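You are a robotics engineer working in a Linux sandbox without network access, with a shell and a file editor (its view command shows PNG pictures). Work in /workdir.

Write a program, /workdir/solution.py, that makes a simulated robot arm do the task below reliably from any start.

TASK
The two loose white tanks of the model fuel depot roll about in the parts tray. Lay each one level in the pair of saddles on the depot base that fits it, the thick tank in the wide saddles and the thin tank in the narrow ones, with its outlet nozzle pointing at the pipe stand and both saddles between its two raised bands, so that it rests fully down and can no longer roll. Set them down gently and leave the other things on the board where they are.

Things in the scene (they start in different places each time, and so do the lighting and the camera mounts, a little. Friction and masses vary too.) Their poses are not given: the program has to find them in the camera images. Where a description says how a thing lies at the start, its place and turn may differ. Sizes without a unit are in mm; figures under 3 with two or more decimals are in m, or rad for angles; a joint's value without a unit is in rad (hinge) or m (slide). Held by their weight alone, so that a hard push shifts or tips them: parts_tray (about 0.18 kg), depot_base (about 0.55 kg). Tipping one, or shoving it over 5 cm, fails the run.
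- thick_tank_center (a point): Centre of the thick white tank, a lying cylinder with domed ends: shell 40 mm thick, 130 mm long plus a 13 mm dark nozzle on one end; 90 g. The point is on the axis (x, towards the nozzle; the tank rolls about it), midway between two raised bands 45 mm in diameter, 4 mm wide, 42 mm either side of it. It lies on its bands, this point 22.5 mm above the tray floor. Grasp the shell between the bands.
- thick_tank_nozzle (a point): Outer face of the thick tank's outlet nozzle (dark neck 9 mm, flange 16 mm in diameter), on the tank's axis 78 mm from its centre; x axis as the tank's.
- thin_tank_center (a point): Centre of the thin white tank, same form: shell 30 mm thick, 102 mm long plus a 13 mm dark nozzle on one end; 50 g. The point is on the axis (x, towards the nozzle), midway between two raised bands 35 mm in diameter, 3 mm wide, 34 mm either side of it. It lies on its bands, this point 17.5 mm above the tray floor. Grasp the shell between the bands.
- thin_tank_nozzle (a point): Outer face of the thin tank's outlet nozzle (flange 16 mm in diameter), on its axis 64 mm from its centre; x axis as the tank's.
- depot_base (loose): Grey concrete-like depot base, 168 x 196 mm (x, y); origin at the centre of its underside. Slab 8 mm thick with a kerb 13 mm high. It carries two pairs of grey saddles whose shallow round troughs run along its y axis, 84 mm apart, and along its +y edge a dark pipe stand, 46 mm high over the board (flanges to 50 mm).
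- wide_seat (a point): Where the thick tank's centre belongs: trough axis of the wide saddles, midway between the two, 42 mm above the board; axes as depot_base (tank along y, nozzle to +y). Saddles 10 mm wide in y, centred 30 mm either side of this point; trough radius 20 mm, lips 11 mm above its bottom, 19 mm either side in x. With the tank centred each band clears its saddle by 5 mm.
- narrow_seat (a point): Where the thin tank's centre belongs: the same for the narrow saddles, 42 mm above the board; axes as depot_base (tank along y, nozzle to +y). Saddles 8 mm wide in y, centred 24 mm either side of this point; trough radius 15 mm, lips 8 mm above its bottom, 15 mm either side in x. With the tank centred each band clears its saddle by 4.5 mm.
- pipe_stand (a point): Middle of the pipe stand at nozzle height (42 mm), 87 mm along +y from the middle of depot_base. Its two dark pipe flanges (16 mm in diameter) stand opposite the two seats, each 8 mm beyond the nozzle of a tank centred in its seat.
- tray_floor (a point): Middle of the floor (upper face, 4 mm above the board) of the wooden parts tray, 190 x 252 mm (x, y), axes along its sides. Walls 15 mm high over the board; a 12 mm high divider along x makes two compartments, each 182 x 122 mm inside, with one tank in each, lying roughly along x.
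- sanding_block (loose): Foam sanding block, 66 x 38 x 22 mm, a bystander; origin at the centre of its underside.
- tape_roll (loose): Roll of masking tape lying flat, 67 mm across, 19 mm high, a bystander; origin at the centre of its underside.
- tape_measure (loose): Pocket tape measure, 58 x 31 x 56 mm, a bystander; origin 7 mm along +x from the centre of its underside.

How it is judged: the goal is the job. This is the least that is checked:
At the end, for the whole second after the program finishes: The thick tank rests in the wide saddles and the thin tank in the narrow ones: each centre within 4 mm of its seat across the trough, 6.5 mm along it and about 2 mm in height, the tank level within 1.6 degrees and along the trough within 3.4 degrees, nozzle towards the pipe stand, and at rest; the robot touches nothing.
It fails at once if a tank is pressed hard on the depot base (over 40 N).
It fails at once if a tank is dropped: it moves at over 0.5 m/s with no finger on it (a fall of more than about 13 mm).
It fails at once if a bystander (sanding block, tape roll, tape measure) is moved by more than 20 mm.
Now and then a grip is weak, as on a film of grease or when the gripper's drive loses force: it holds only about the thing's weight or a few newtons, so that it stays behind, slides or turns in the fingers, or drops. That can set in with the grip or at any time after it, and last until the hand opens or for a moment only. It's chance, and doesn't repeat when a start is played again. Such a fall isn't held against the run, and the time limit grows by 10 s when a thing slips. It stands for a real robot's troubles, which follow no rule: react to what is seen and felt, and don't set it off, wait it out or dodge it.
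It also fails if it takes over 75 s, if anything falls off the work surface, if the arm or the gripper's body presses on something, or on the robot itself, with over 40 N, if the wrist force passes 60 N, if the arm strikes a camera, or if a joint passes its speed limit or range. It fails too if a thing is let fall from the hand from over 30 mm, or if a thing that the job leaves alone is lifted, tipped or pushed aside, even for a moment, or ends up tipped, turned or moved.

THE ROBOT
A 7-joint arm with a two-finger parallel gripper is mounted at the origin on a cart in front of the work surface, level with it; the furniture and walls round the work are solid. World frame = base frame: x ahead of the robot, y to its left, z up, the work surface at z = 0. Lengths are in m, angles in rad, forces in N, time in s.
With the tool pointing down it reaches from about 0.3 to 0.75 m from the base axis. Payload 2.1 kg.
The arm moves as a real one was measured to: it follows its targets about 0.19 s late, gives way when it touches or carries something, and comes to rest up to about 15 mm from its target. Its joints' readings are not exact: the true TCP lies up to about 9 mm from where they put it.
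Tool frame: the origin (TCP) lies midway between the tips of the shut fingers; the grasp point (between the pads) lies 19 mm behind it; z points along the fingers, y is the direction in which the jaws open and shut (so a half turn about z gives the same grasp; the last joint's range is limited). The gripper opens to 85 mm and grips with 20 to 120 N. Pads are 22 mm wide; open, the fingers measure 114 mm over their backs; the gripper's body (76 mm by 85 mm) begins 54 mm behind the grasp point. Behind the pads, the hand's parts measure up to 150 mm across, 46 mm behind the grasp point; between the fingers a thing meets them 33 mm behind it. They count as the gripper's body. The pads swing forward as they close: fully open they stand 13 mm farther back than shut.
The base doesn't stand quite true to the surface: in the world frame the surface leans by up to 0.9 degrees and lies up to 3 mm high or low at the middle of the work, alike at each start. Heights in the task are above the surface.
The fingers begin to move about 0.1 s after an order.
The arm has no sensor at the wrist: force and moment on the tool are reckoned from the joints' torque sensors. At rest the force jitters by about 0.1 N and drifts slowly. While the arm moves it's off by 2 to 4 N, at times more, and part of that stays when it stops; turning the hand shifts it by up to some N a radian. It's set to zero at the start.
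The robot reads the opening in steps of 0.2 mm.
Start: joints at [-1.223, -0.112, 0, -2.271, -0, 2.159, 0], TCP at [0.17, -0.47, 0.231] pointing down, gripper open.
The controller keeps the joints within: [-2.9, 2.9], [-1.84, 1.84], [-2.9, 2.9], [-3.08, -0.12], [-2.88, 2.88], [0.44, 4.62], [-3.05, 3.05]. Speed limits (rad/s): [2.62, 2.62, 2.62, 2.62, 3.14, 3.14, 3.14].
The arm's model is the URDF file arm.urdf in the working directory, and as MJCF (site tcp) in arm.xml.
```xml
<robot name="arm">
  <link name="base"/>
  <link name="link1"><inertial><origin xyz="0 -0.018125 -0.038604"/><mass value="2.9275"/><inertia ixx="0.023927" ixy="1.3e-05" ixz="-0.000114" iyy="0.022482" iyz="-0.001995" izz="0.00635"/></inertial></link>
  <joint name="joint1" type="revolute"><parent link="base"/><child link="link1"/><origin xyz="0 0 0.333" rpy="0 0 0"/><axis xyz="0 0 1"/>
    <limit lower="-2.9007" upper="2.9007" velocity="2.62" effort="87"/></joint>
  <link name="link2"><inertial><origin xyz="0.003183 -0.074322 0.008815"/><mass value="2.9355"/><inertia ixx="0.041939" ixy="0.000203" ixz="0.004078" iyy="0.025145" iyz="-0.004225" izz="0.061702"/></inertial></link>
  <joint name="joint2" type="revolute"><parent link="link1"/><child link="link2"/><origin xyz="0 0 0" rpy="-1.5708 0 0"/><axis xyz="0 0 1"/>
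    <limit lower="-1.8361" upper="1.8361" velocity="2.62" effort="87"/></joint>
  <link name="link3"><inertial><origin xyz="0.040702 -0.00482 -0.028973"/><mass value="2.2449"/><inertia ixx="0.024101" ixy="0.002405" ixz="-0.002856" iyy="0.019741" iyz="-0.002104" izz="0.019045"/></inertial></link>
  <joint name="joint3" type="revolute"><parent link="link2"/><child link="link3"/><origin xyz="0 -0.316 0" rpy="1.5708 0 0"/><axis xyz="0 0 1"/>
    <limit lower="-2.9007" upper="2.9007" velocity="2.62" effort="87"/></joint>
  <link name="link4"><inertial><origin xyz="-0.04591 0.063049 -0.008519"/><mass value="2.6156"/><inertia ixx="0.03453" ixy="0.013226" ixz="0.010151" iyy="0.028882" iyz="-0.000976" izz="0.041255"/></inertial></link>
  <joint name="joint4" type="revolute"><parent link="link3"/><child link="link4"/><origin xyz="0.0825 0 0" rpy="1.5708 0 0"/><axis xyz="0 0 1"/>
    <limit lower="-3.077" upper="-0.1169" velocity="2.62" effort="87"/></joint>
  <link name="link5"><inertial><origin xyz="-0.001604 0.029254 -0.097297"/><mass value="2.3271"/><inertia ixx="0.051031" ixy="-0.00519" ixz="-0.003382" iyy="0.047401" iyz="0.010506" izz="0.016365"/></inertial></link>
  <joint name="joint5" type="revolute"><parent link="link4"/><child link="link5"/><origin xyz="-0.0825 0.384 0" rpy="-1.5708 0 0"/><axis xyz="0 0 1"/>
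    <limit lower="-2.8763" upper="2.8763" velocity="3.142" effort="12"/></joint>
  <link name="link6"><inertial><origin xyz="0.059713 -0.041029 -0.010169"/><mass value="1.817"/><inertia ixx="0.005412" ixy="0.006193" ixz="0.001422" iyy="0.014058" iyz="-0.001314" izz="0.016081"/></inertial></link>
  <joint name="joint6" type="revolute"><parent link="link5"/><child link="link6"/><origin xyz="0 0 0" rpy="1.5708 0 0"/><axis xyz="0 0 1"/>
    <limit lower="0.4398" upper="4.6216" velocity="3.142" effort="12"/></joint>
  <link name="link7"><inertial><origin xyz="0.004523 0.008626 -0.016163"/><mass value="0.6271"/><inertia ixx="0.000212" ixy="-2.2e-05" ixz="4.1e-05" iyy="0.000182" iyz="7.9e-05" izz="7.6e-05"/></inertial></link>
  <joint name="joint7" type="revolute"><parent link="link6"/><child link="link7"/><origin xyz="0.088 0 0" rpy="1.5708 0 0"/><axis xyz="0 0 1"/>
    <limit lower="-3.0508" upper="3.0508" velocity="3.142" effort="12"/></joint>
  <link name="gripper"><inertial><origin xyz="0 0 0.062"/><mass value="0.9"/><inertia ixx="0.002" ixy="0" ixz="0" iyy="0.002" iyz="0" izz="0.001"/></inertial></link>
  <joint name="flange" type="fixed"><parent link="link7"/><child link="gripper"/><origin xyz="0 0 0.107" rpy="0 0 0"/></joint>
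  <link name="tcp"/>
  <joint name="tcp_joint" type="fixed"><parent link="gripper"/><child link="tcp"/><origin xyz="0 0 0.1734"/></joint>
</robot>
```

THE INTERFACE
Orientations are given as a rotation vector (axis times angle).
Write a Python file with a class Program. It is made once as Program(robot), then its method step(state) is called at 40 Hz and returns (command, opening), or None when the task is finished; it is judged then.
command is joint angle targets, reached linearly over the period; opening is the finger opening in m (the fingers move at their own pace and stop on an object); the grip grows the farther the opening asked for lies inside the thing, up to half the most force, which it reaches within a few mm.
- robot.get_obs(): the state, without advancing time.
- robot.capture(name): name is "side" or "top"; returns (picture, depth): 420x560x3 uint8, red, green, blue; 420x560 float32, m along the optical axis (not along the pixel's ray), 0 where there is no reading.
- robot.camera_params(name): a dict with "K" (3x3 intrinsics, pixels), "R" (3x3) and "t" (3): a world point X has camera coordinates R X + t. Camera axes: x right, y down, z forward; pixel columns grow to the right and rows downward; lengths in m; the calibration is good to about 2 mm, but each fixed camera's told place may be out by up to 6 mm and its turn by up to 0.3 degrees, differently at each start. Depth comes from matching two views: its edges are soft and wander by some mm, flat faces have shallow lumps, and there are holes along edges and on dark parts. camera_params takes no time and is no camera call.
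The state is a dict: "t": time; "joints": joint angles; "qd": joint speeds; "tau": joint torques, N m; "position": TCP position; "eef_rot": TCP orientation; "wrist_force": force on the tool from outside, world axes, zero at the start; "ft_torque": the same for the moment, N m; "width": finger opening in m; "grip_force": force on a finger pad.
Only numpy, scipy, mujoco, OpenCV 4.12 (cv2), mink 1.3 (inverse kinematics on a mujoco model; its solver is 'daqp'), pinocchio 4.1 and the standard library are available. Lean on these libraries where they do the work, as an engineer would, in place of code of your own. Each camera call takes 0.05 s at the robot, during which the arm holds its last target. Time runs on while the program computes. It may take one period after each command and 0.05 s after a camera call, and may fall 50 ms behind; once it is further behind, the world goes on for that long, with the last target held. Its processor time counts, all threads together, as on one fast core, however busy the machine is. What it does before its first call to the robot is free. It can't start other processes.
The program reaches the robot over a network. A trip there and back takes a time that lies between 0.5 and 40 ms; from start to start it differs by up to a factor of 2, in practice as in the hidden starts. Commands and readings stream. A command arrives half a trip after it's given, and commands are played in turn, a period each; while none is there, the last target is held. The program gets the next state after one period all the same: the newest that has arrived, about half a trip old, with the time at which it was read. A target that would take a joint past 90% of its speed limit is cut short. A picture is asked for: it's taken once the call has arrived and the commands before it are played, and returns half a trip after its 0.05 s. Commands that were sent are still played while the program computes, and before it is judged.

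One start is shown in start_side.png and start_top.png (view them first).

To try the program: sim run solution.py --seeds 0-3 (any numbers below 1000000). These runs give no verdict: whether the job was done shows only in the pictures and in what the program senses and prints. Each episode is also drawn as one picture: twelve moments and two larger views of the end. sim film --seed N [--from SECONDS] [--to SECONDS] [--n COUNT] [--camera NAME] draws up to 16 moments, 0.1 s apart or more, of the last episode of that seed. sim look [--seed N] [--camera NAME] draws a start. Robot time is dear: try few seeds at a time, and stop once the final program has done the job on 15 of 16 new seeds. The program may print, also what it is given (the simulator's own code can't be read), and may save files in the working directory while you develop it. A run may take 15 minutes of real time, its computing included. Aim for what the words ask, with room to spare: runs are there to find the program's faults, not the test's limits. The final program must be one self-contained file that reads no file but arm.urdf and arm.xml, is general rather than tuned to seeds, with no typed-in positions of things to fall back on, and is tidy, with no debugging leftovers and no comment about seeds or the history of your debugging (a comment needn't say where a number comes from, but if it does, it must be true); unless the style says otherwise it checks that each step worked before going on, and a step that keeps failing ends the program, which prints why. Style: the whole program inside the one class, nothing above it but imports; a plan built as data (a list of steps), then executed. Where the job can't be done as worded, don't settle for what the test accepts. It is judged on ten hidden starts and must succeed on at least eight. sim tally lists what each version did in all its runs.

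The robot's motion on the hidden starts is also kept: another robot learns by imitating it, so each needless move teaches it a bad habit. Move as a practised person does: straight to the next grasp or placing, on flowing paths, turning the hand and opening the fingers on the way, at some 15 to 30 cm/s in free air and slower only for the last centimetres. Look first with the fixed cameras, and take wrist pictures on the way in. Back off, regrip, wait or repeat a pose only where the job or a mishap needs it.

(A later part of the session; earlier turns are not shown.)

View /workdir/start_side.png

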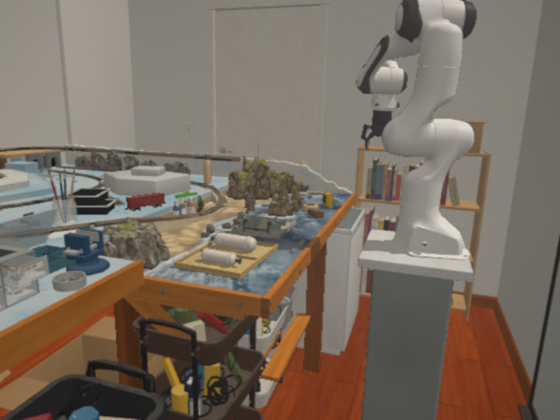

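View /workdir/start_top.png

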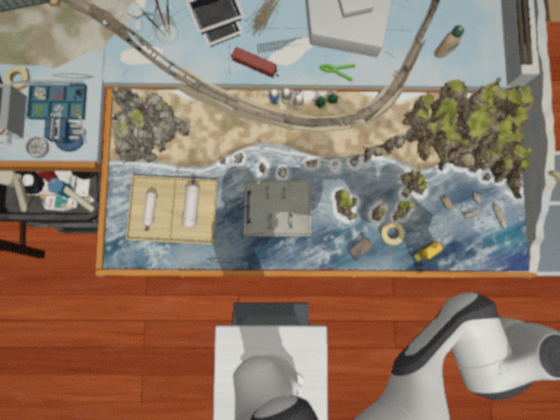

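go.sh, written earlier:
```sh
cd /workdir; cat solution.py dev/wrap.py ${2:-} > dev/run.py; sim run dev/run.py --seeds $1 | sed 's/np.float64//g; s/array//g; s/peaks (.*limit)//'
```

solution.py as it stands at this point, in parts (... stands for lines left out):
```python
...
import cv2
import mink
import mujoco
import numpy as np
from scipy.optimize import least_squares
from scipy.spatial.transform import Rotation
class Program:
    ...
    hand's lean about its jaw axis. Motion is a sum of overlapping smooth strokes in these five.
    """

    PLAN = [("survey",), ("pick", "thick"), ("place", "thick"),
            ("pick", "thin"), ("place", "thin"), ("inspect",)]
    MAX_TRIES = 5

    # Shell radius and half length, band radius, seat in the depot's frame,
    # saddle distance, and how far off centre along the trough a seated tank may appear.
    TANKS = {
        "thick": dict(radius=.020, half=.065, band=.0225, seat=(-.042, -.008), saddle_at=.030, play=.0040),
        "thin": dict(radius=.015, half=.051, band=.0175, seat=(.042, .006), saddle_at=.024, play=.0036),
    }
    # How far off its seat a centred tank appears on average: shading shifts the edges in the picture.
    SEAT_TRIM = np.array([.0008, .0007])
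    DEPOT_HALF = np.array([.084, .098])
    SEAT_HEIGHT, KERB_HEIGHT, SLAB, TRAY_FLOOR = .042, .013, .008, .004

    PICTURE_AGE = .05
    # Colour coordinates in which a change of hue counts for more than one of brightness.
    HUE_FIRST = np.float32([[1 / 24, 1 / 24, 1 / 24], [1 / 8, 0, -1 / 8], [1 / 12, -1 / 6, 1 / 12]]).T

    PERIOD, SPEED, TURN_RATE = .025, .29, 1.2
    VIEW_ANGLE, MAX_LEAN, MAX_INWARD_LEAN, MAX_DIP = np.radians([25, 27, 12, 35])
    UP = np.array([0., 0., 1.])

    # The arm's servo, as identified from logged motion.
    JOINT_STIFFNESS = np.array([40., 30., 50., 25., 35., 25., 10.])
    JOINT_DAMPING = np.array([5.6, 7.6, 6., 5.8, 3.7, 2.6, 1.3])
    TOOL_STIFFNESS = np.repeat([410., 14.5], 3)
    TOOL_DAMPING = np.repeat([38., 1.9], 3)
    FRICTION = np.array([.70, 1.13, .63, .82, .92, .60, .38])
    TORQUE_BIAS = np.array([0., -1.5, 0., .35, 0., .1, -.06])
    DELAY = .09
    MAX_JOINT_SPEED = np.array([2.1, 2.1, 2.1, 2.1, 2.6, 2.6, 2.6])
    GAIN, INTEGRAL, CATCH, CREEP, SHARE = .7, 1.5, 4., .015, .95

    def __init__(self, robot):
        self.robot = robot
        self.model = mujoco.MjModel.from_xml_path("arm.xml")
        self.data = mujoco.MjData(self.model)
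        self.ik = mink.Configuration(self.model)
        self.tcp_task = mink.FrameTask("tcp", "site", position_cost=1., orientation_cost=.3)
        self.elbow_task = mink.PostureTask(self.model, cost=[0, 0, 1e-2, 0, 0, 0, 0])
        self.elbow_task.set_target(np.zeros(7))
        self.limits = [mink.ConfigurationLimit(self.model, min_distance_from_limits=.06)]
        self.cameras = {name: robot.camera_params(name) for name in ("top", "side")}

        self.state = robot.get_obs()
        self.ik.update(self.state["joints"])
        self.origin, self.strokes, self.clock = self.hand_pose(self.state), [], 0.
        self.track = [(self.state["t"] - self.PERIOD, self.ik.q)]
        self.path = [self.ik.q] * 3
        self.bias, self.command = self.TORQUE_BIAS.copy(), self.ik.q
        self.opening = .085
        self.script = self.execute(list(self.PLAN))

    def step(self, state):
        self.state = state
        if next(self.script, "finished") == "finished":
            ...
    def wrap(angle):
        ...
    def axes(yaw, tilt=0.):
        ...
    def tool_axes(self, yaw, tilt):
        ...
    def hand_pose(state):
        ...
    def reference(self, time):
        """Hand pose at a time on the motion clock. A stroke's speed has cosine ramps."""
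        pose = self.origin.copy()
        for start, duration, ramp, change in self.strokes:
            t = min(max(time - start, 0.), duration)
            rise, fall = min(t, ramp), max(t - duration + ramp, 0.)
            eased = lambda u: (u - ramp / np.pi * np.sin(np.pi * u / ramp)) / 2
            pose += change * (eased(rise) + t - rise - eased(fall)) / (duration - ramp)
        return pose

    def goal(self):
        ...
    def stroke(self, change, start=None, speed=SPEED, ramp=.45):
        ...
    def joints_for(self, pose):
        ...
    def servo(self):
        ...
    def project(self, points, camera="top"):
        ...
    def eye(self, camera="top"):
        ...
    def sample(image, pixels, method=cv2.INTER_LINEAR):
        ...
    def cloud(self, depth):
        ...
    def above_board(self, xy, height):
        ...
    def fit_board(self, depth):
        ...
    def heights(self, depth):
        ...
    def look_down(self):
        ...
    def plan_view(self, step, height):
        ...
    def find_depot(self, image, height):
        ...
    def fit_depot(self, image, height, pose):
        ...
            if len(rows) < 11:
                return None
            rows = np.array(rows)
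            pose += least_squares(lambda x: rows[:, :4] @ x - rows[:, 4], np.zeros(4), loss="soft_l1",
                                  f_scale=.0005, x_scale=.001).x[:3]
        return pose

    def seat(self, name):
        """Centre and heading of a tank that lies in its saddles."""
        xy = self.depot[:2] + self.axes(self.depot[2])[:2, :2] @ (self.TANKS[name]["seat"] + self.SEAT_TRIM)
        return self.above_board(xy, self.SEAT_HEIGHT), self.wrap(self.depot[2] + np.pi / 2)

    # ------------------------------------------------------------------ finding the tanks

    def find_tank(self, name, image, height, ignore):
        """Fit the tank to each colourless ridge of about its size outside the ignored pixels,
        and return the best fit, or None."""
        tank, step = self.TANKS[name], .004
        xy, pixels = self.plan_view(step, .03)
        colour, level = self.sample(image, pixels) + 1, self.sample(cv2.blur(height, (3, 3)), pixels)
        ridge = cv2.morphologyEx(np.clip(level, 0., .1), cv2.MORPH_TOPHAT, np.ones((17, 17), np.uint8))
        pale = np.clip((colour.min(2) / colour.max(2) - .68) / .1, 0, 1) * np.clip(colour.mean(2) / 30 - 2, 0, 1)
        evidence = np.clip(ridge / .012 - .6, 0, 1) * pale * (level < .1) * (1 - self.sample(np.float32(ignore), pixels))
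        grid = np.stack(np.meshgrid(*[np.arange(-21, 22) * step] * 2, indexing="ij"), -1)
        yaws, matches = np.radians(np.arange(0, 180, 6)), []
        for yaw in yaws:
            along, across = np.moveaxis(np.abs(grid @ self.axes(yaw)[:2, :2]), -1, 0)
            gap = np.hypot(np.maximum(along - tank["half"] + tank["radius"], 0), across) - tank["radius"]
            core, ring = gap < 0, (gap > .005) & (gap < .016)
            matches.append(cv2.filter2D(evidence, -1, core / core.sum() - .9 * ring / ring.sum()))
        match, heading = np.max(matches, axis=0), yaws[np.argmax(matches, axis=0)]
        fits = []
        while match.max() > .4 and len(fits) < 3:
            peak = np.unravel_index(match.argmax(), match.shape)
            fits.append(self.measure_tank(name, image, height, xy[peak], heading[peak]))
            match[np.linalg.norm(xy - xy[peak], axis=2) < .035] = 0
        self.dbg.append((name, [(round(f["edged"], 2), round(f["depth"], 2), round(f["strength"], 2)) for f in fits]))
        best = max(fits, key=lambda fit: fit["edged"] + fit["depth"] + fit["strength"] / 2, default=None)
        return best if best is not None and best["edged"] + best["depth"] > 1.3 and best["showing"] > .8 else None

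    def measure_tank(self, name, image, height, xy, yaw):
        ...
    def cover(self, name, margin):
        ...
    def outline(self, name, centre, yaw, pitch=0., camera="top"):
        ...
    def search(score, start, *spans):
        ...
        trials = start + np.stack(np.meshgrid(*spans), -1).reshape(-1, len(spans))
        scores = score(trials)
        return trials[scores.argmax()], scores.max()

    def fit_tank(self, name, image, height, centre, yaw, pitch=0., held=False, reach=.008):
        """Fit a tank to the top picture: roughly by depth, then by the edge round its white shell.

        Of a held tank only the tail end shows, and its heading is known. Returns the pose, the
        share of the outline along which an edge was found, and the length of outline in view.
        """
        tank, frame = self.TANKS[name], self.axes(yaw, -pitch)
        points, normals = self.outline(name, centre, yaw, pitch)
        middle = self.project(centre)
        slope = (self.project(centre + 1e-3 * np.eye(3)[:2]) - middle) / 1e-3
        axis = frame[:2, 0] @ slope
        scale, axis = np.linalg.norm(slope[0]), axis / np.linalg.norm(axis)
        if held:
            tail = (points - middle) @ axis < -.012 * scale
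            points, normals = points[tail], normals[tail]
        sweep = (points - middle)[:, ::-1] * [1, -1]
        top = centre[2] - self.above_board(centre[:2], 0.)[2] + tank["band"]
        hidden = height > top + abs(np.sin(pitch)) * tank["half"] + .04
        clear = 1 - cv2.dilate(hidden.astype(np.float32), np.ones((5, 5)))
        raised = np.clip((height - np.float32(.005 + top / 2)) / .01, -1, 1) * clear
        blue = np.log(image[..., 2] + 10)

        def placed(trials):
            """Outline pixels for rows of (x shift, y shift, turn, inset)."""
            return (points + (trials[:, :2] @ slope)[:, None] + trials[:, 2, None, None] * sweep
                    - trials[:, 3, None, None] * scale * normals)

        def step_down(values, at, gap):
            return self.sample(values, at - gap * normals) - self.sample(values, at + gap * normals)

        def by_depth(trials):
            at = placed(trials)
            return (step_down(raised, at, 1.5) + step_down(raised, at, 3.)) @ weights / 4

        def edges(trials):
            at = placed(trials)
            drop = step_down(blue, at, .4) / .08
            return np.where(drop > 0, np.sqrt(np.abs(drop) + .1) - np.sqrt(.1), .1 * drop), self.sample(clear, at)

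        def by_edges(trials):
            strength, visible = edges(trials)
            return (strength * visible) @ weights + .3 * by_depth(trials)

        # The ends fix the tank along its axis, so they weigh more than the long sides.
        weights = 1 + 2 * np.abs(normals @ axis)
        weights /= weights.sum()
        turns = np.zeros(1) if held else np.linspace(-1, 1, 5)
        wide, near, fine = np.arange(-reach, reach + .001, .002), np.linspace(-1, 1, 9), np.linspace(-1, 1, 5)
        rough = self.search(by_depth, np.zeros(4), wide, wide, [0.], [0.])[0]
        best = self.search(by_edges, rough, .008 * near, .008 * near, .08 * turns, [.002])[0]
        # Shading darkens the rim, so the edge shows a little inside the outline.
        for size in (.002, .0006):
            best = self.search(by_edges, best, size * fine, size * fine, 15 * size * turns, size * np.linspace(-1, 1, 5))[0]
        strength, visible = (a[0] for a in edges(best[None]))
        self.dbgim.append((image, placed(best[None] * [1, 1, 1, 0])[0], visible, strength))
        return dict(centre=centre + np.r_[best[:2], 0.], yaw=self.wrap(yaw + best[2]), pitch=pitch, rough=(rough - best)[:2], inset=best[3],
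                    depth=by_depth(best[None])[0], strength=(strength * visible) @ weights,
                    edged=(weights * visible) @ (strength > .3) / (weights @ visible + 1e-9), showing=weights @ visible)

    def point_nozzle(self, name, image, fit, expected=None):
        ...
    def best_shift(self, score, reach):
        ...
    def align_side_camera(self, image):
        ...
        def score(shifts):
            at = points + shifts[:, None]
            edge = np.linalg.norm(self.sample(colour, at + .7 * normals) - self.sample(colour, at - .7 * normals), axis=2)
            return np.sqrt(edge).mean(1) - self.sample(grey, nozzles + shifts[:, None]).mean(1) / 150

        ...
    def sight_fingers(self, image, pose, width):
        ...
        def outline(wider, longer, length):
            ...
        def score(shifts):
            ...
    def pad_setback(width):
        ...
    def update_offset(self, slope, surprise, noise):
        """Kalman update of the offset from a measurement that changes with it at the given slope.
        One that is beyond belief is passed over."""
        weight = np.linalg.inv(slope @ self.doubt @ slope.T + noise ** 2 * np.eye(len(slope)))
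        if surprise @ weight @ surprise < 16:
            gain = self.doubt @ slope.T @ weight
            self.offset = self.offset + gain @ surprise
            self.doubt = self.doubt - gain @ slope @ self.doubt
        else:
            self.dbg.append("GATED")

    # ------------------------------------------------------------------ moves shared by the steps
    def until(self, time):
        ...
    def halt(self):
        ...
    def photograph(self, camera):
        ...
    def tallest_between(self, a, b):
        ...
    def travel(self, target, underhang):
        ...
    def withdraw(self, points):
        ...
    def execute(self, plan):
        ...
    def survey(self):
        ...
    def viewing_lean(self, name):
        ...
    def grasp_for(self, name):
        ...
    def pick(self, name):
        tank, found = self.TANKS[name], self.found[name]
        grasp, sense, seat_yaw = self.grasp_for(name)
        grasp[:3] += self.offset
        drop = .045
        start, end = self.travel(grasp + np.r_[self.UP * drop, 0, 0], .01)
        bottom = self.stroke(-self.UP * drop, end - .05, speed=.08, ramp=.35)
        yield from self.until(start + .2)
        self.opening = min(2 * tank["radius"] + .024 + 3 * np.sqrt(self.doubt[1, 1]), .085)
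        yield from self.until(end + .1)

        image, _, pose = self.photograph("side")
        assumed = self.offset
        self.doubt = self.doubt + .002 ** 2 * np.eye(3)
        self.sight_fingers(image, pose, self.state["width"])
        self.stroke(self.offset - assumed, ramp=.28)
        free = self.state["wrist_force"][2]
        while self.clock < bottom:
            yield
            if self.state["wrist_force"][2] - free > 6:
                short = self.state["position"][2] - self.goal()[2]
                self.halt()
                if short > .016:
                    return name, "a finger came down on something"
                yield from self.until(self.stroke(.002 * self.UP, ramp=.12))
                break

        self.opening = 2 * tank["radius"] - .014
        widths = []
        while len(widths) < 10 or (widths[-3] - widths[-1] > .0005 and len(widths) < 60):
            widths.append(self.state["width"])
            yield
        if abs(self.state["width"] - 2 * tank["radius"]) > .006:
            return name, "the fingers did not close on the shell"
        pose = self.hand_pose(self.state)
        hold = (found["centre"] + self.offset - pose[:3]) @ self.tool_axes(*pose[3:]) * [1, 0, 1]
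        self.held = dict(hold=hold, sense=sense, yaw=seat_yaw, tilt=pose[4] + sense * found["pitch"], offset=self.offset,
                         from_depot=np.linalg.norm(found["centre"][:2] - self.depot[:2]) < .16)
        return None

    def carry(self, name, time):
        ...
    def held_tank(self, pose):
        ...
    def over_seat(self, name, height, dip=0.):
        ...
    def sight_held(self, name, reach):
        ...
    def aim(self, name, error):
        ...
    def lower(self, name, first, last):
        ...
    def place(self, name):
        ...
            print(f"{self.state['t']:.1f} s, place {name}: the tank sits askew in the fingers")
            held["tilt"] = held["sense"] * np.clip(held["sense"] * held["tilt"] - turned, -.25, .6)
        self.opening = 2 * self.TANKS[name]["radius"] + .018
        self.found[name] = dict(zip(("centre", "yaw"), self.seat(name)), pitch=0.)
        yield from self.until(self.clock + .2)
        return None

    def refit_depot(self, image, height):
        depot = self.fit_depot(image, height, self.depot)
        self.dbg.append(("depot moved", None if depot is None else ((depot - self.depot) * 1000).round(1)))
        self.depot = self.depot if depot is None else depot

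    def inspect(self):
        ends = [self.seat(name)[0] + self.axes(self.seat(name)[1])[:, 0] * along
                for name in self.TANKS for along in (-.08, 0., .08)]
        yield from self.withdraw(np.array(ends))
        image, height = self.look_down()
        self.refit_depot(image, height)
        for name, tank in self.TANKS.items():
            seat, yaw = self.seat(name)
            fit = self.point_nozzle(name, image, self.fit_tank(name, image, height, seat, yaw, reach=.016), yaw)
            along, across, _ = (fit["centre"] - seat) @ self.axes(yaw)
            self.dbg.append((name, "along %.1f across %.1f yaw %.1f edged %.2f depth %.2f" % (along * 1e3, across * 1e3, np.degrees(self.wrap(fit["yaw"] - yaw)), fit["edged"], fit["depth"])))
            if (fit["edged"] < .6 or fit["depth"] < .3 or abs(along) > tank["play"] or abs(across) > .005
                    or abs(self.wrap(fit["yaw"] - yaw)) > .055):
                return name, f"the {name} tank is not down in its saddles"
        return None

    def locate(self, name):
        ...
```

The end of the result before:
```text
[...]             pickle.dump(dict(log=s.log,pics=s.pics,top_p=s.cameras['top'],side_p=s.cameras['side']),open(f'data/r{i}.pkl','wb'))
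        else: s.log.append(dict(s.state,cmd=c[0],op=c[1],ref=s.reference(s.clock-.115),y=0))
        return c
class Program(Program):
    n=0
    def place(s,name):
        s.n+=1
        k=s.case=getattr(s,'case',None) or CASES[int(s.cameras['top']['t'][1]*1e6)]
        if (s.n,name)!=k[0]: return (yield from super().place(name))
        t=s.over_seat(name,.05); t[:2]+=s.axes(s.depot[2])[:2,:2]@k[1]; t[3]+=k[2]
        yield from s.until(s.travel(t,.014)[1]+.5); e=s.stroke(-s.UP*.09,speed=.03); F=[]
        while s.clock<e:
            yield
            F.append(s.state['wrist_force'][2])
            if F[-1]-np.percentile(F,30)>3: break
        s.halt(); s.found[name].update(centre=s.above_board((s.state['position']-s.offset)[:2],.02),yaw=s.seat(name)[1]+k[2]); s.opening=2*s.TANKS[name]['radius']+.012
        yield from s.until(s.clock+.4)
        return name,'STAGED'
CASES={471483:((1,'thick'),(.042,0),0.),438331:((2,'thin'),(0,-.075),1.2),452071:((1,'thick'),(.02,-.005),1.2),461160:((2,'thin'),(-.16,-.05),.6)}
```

```bash
cd /workdir && cat -n solution.py | sed -n 562,653p; bash dev/go.sh 3 dev/mis.py
```

```text
   562	        if np.linalg.norm(place - here[:3]) < .005:
   563	            return
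   564	        turn = np.clip(here[3] - np.arctan2(place[1], place[0]), -2.4, 2.4)
   565	        end = self.travel(np.r_[place, np.arctan2(place[1], place[0]) + turn, 0.], .01)[1]
   566	        yield from self.until(end + self.DELAY)
   567	
   568	    # ------------------------------------------------------------------ the steps
   569	
   570	    def execute(self, plan):
   571	        """Work through the plan. A step returns nothing, or what went wrong and with which tank."""
   572	        tries = dict.fromkeys([*self.TANKS, None], 1)
   573	        while plan:
   574	            action, *arguments = step = plan.pop(0)
   575	            trouble = yield from getattr(self, action)(*arguments)
   576	            if trouble is None:
   577	                continue
   578	            name, reason = trouble
   579	            tries[name] += 1
   580	            print(f"{self.state['t']:.1f} s, {' '.join(step)}: {reason}")
   581	            if tries[name] > self.MAX_TRIES:
   582	                print("Giving up: this keeps failing.")
   583	                return
   584	            if name is None:
   585	                plan.insert(0, step)
   586	            else:
   587	                rest = [later for later in plan if later[1:] != (name,) and later != ("inspect",)]
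   588	                plan[:] = [("locate", name), ("pick", name), ("place", name), *rest, ("inspect",)]
   589	        print("Both tanks lie in their saddles.")
   590	
   591	    def survey(self):
   592	        shots = [self.robot.capture("top") for _ in range(2)]
   593	        side = self.robot.capture("side")[0].astype(np.float32)
   594	        image = np.mean([picture for picture, _ in shots], axis=0, dtype=np.float32)
   595	        self.fit_board(shots[0][1])
   596	        height = np.mean([self.heights(depth) for _, depth in shots], axis=0)
   597	        self.depot = self.find_depot(image, height)
   598	        if self.depot is None:
   599	            return None, "the depot is not in view"
   600	        self.found, taken = {}, np.zeros(height.shape, bool)
   601	        for name, tank in self.TANKS.items():
   602	            fit = self.find_tank(name, image, height, taken)
   603	            if fit is None:
   604	                return None, f"the {name} tank is not in view"
   605	            centre = self.above_board(fit["centre"][:2], self.TRAY_FLOOR + tank["band"])
   606	            self.found[name] = self.point_nozzle(name, image, self.fit_tank(name, image, height, centre, fit["yaw"]))
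   607	            taken |= self.cover(name, 3)
   608	        self.align_side_camera(side)
   609	        self.empty = np.where(taken, self.TRAY_FLOOR, height)
   610	
   611	        # The board lies within a few mm of z = 0, wherever the camera's errors put it.
   612	        self.offset = -self.UP * self.above_board(self.found["thick"]["centre"][:2], 0.)[2]
   613	        self.doubt = np.diag([.008, .008, .004]) ** 2
   614	        xy = self.cloud(shots[0][1])[..., :2]
   615	        arm = cv2.dilate((height > .18).astype(np.uint8), np.ones((15, 15))) > 0
   616	        standing = (height > .06) & (shots[0][1] > 0) & ~arm & (xy[..., 0] > .3) & (xy[..., 0] < .8)
   617	        self.scenery = np.c_[xy[standing], height[standing]]
   618	        yield
   619	
   620	    def viewing_lean(self, name):
   621	        """The hand's lean towards the nozzle at which, over the seat, the top camera sees the tail."""
   622	        seat, yaw = self.seat(name)
   623	        sight = (seat - self.eye()) @ self.axes(yaw)
   624	        return np.clip(self.VIEW_ANGLE - np.arctan2(sight[0], -sight[2]), 0, self.MAX_LEAN)
   625	
   626	    def grasp_for(self, name):
   627	        """The hand's pose (as seen) for gripping a tank, the sense of the tool's x axis along the
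   628	        tank, and the hand's yaw over the seat."""
   629	        tank, found = self.TANKS[name], self.found[name]
   630	        seat, seat_yaw = self.seat(name)
   631	        bearing = np.arctan2(*found["centre"][1::-1])
   632	        for lean in np.linspace(np.clip(self.viewing_lean(name) - found["pitch"], -self.MAX_LEAN, self.MAX_LEAN), 0, 15):
   633	            # Leaning far towards the base would line the hand up with the forearm; far out is beyond reach.
   634	            hand = found["centre"] + np.outer(np.linspace(.06, .27, 8), self.axes(found["yaw"], lean)[:, 2])
   635	            if (lean * np.cos(found["yaw"] - bearing) > -self.MAX_INWARD_LEAN and np.hypot(*hand[-1, :2]) < .76
   636	                    and np.linalg.norm(self.scenery[:, None] - hand, axis=2).min(initial=1.) > .065):
   637	                break
   638	        options = []
   639	        for sense in (1, -1):
   640	            for laps in (-1, 0, 1):
   641	                yaw = bearing + self.wrap(found["yaw"] + np.pi * (sense < 0) - bearing)
   642	                turn = self.wrap(seat_yaw - found["yaw"]) + 2 * np.pi * laps
   643	                twist = max(abs(yaw - bearing), abs(yaw + turn - np.arctan2(*seat[1::-1])))
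   644	                options.append((100 * max(twist - 2.4, 0) + abs(yaw - self.goal()[3]) + abs(turn), sense, yaw, turn))
   645	        _, sense, yaw, turn = min(options)
   646	        # As deep as leaves the pads' lowest corner clear of the floor, and the palm of the tank.
   647	        depth = (min(.7 * tank["band"], .014) - .011 * abs(np.sin(lean))) / np.cos(lean) + self.pad_setback(2 * tank["radius"])
   648	        tcp = (found["centre"] + depth * self.tool_axes(yaw, sense * lean)[:, 2]
   649	               + .006 * lean * self.axes(found["yaw"])[:, 0])
   650	        return np.r_[tcp, yaw, sense * lean], sense, yaw + turn
   651	
   652	    def pick(self, name):
   653	        tank, found = self.TANKS[name], self.found[name]
seed 3: ran (31.89 s, 1.35 s of it while the program computed)
  : {'wrist_N': 9.73, 'joint_speed': 0.75}
  printed:
    0.0 ('measured', ([453.3, 293.3,  26.9]), (0.02), (0.01), 3) ('measured', ([760. , 339.9,  24.8]), (0.21), (0.02), 10) ('measured', ([448.2, 169.6,  26.7]), (-0.15), (0.14), -7) ('thick', [((1.0), (0.78), (0.94)), ((0.71), (0.29), (0.54)), ((0.64), (0.49), (0.48))]) ('nozzle', ([ 0.38, -0.32], dtype=float32)) ('measured', ([460.7, 167.3,  21.6]), (2.98), (-0.09), 5) ('measured', ([725.7, 323.1,  44.9]), (2.56), (-0.13), 25) ('measured', ([ 367.3, -286.3,   21.2]), (1.07), (0.56), -14) ('thin', [((1.0), (0.77), (0.89)), ((0.73), (0.14), (0.5)), ((0.49), (0.33), (0.36))]) ('nozzle', ([ 0.45, -0.32], dtype=float32))
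    4.4 ('fingers', ([ 2.2, -0.8]), 0.96)
    11.5 s, place thick: STAGED
    13.3 ('depot moved', ([-0.2,  0. ,  0.9])) ('measured', ([449.7, -35.7,  44. ]), (2.95), (-0.27), 14) ('measured', ([449.7, -36. ,  48.8]), (2.96), (-0.11), 19) ('measured', ([444.9, -35.4,  41.9]), (2.93), (-0.37), -6) ('thick', [((1.0), (0.79), (0.74)), ((1.0), (0.75), (0.75)), ((0.89), (0.63), (0.61))])
    13.6 ('depot moved', ([0. , 0. , 1.2])) ('measured', ([449.7, -36. ,  43.6]), (2.94), (-0.27), 13) ('measured', ([445.2, -36. ,  41.9]), (2.94), (-0.38), -6) ('measured', ([457.1, -36.9,  48.8]), (2.97), (-0.09), 19) ('thick', [((1.0), (0.72), (0.74)), ((0.92), (0.47), (0.63)), ((0.73), (0.7), (0.44))]) ('nozzle', ([ 0.44, -0.23]))
    16.8 ('fingers', ([ 0.6, -0.2]), 0.97)
    20.1 ('depot moved', ([ 1.6, -3.4,  7.9])) ('held', ([5.3, 2.4, 0. ]), 'seat', ([ 6.1, -3.9, 57.9]), (1.0), (0.69), (1.0), 'raised', -2)
    21.4 ('touch', (7.7), (5.0), 'noise', (2.0))
    23.7 ('fingers', ([0.4, 0.4]), 0.96)
    27.0 ('held', ([-2. ,  5.7,  0. ]), 'seat', ([ 5.7,  1.6, 47.9]), (1.0), (0.82), (1.0), 'raised', 2)
    28.6 ('touch', (-1.1), (10.3), 'noise', (1.1))
    Both tanks lie in their saddles.
    30.4 ('depot moved', ([ 0.1, -0.1, -3.5])) ('nozzle', ([ 0.64, -0.18])) ('thick', 'along 2.3 across -0.5 yaw 0.3 edged 1.00 depth 0.78') ('nozzle', ([ 0.6 , -0.19])) ('thin', 'along -1.3 across -0.2 yaw -0.9 edged 1.00 depth 0.81')
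    id 452071 offset [ 5.8  0.5 -2.6] depot [ 0.475 -0.022  0.067]
seed 3 drawn, picture: /workdir/pics/film_38_3.png
1 run
```

```bash
cd /workdir && cp solution.py dev/sol_dbg.py && python - <<'E'
import re
s=open('solution.py').read()
s=s.replace('''        else:
            self.dbg.append("GATED")
''','')
s=''.join(l for l in s.splitlines(True) if 'self.dbg' not in l)
def rep(a,b):
    global s
    assert s.count(a)==1,a
    s=s.replace(a,b)
rep('''    # Shell radius and half length, band radius, seat in the depot's frame,
    # saddle distance, and how far off centre along the trough a seated tank may appear.
''','''    # Shell radius and half length, band radius, the seat in the depot's own frame, the saddles'
    # distance from it, and how far off centre along the trough a seated tank may appear.
''')
rep('''    PICTURE_AGE = .05
''','''    # How long before the reading that follows it a picture was taken.
    PICTURE_AGE = .05
''')
rep('''    VIEW_ANGLE, MAX_LEAN''','''    # The angle between hand and line of sight that shows a held tank's tail, and the limits on leaning for it.
    VIEW_ANGLE, MAX_LEAN''')
rep('''    MAX_JOINT_SPEED = np.array([2.1, 2.1, 2.1, 2.1, 2.6, 2.6, 2.6])
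    GAIN, INTEGRAL, CATCH, CREEP, SHARE = .7, 1.5, 4., .015, .95
''','''
    # The tracking controller: feedback gains, and the shape and share of its friction compensation.
    GAIN, INTEGRAL = .7, 1.5
    CATCH, CREEP, SHARE = 4., .015, .95
    MAX_JOINT_SPEED = np.array([2.1, 2.1, 2.1, 2.1, 2.6, 2.6, 2.6])
''')
rep('''        self.opening = .085
        self.script''','''        self.opening = .085

        # What `survey` learns of the scene, and what `pick` learns of the tank in the hand.
        self.board = self.eye_height = self.rise = self.empty = self.scenery = None
        self.depot = self.found = self.offset = self.doubt = self.held = None
        self.script''')
rep('''        pose = self.origin.copy()
        for start''','''        def eased(t, ramp):
            return (t - ramp / np.pi * np.sin(np.pi * t / ramp)) / 2

        pose = self.origin.copy()
        for start''')
rep('''            eased = lambda u: (u - ramp / np.pi * np.sin(np.pi * u / ramp)) / 2
            pose += change * (eased(rise) + t - rise - eased(fall)) / (duration - ramp)''','''            pose += change * (eased(rise, ramp) + t - rise - eased(fall, ramp)) / (duration - ramp)''')
rep('''        evidence = np.clip(ridge / .012 - .6, 0, 1) * pale * (level < .1) * (1 - self.sample(np.float32(ignore), pixels))
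''','''        heeded = (level < .1) * (1 - self.sample(np.float32(ignore), pixels))
        evidence = np.clip(ridge / .012 - .6, 0, 1) * pale * heeded
''')
rep('''        Of a held tank only the tail end shows, and its heading is known. Returns the pose, the
        share of the outline along which an edge was found, and the length of outline in view.
''','''        Of a held tank only the tail end shows, and its heading is known. Returns the pose, how well
        the depth agrees, the edge's strength, the share of the outline that is showing, and the
        share of that along which an edge was found.
''')
rep('''size * fine, size * fine, 15 * size * turns, size * np.linspace(-1, 1, 5))[0]''','''size * fine, size * fine, 15 * size * turns, size * fine)[0]''')
rep(''' pitch=pitch, rough=(rough - best)[:2], inset=best[3],''',''' pitch=pitch,''')
rep('''            edge = np.linalg.norm(self.sample(colour, at + .7 * normals) - self.sample(colour, at - .7 * normals), axis=2)
            return np.sqrt(edge).mean(1) - self''','''            edge = self.sample(colour, at + .7 * normals) - self.sample(colour, at - .7 * normals)
            return np.sqrt(np.linalg.norm(edge, axis=2)).mean(1) - self''')
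rep('''        """Work through the plan. A step returns nothing, or what went wrong and with which tank."""''',
'''        """Work through the plan. A step returns None, or the tank it had trouble with and why;
        that tank is then located, picked and placed anew."""''')
rep('''    def survey(self):
''','''    def survey(self):
        """Find the board, the depot and both tanks before the arm moves."""
''')
rep('''    def pick(self, name):
''','''    def pick(self, name):
        """Come down round a tank, correcting by the side camera on the way in, and grip its shell."""
''')
rep('''    def inspect(self):
''','''    def inspect(self):
        """Clear the top camera's view and check that each tank lies in its saddles, nozzle to the pipe stand."""
''')
rep('''    def refit_depot(self, image, height):
        depot = self.fit_depot(image, height, self.depot)
        self.depot = self.depot if depot is None else depot

''','')
rep('''    def seat(self, name):
''','''    def refit_depot(self, image, height):
        depot = self.fit_depot(image, height, self.depot)
        self.depot = self.depot if depot is None else depot

    def seat(self, name):
''')
rep('''            if (fit["edged"] < .6 or fit["depth"] < .3 or abs(along) > tank["play"] or abs(across) > .005
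                    or abs(self.wrap(fit["yaw"] - yaw)) > .055):
''','''            askew = self.wrap(fit["yaw"] - yaw)
            print(f"The {name} tank shows {along * 1e3:.1f} mm along and {across * 1e3:.1f} mm across "
                  f"from its seat, {np.degrees(askew):.1f} degrees askew.")
            if (fit["edged"] < .6 or fit["depth"] < .3
                    or abs(along) > tank["play"] or abs(across) > .005 or abs(askew) > .055):
''')
rep('''        depth = (min(.7 * tank["band"], .014) - .011 * abs(np.sin(lean))) / np.cos(lean) + self.pad_setback(2 * tank["radius"])
''','''        depth = ((min(.7 * tank["band"], .014) - .011 * abs(np.sin(lean))) / np.cos(lean)
                 + self.pad_setback(2 * tank["radius"]))
''')
rep('''        self.held = dict(hold=hold, sense=sense, yaw=seat_yaw, tilt=pose[4] + sense * found["pitch"], offset=self.offset,
                         from_depot''','''        # Lifting a tank off the depot may shift the depot, which then has to be measured again.
        self.held = dict(hold=hold, sense=sense, yaw=seat_yaw, tilt=pose[4] + sense * found["pitch"],
                         offset=self.offset, from_depot''')
open('solution.py','w').write(s)
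E
awk 'length>120{print FILENAME": "FNR": "length}' solution.py; python -m pyflakes solution.py 2>&1 | head; grep -n -i "dbg\|seed" solution.py; python -c "import ast;ast.parse(open('solution.py').read())"; wc -l solution.py; for c in $(grep -oP '\b[A-Z_]{2,}\b' solution.py | sort -u); do n=$(grep -c "self\.$c\b" solution.py); [ $n = 0 ] && echo -n "$c "; done
```

```text
solution.py: 456: 125
solution.py: 643: 121
862 solution.py
BORDER_REPLICATE INTER_AREA INTER_LINEAR MORPH_TOPHAT SPEED TCP ZY
```

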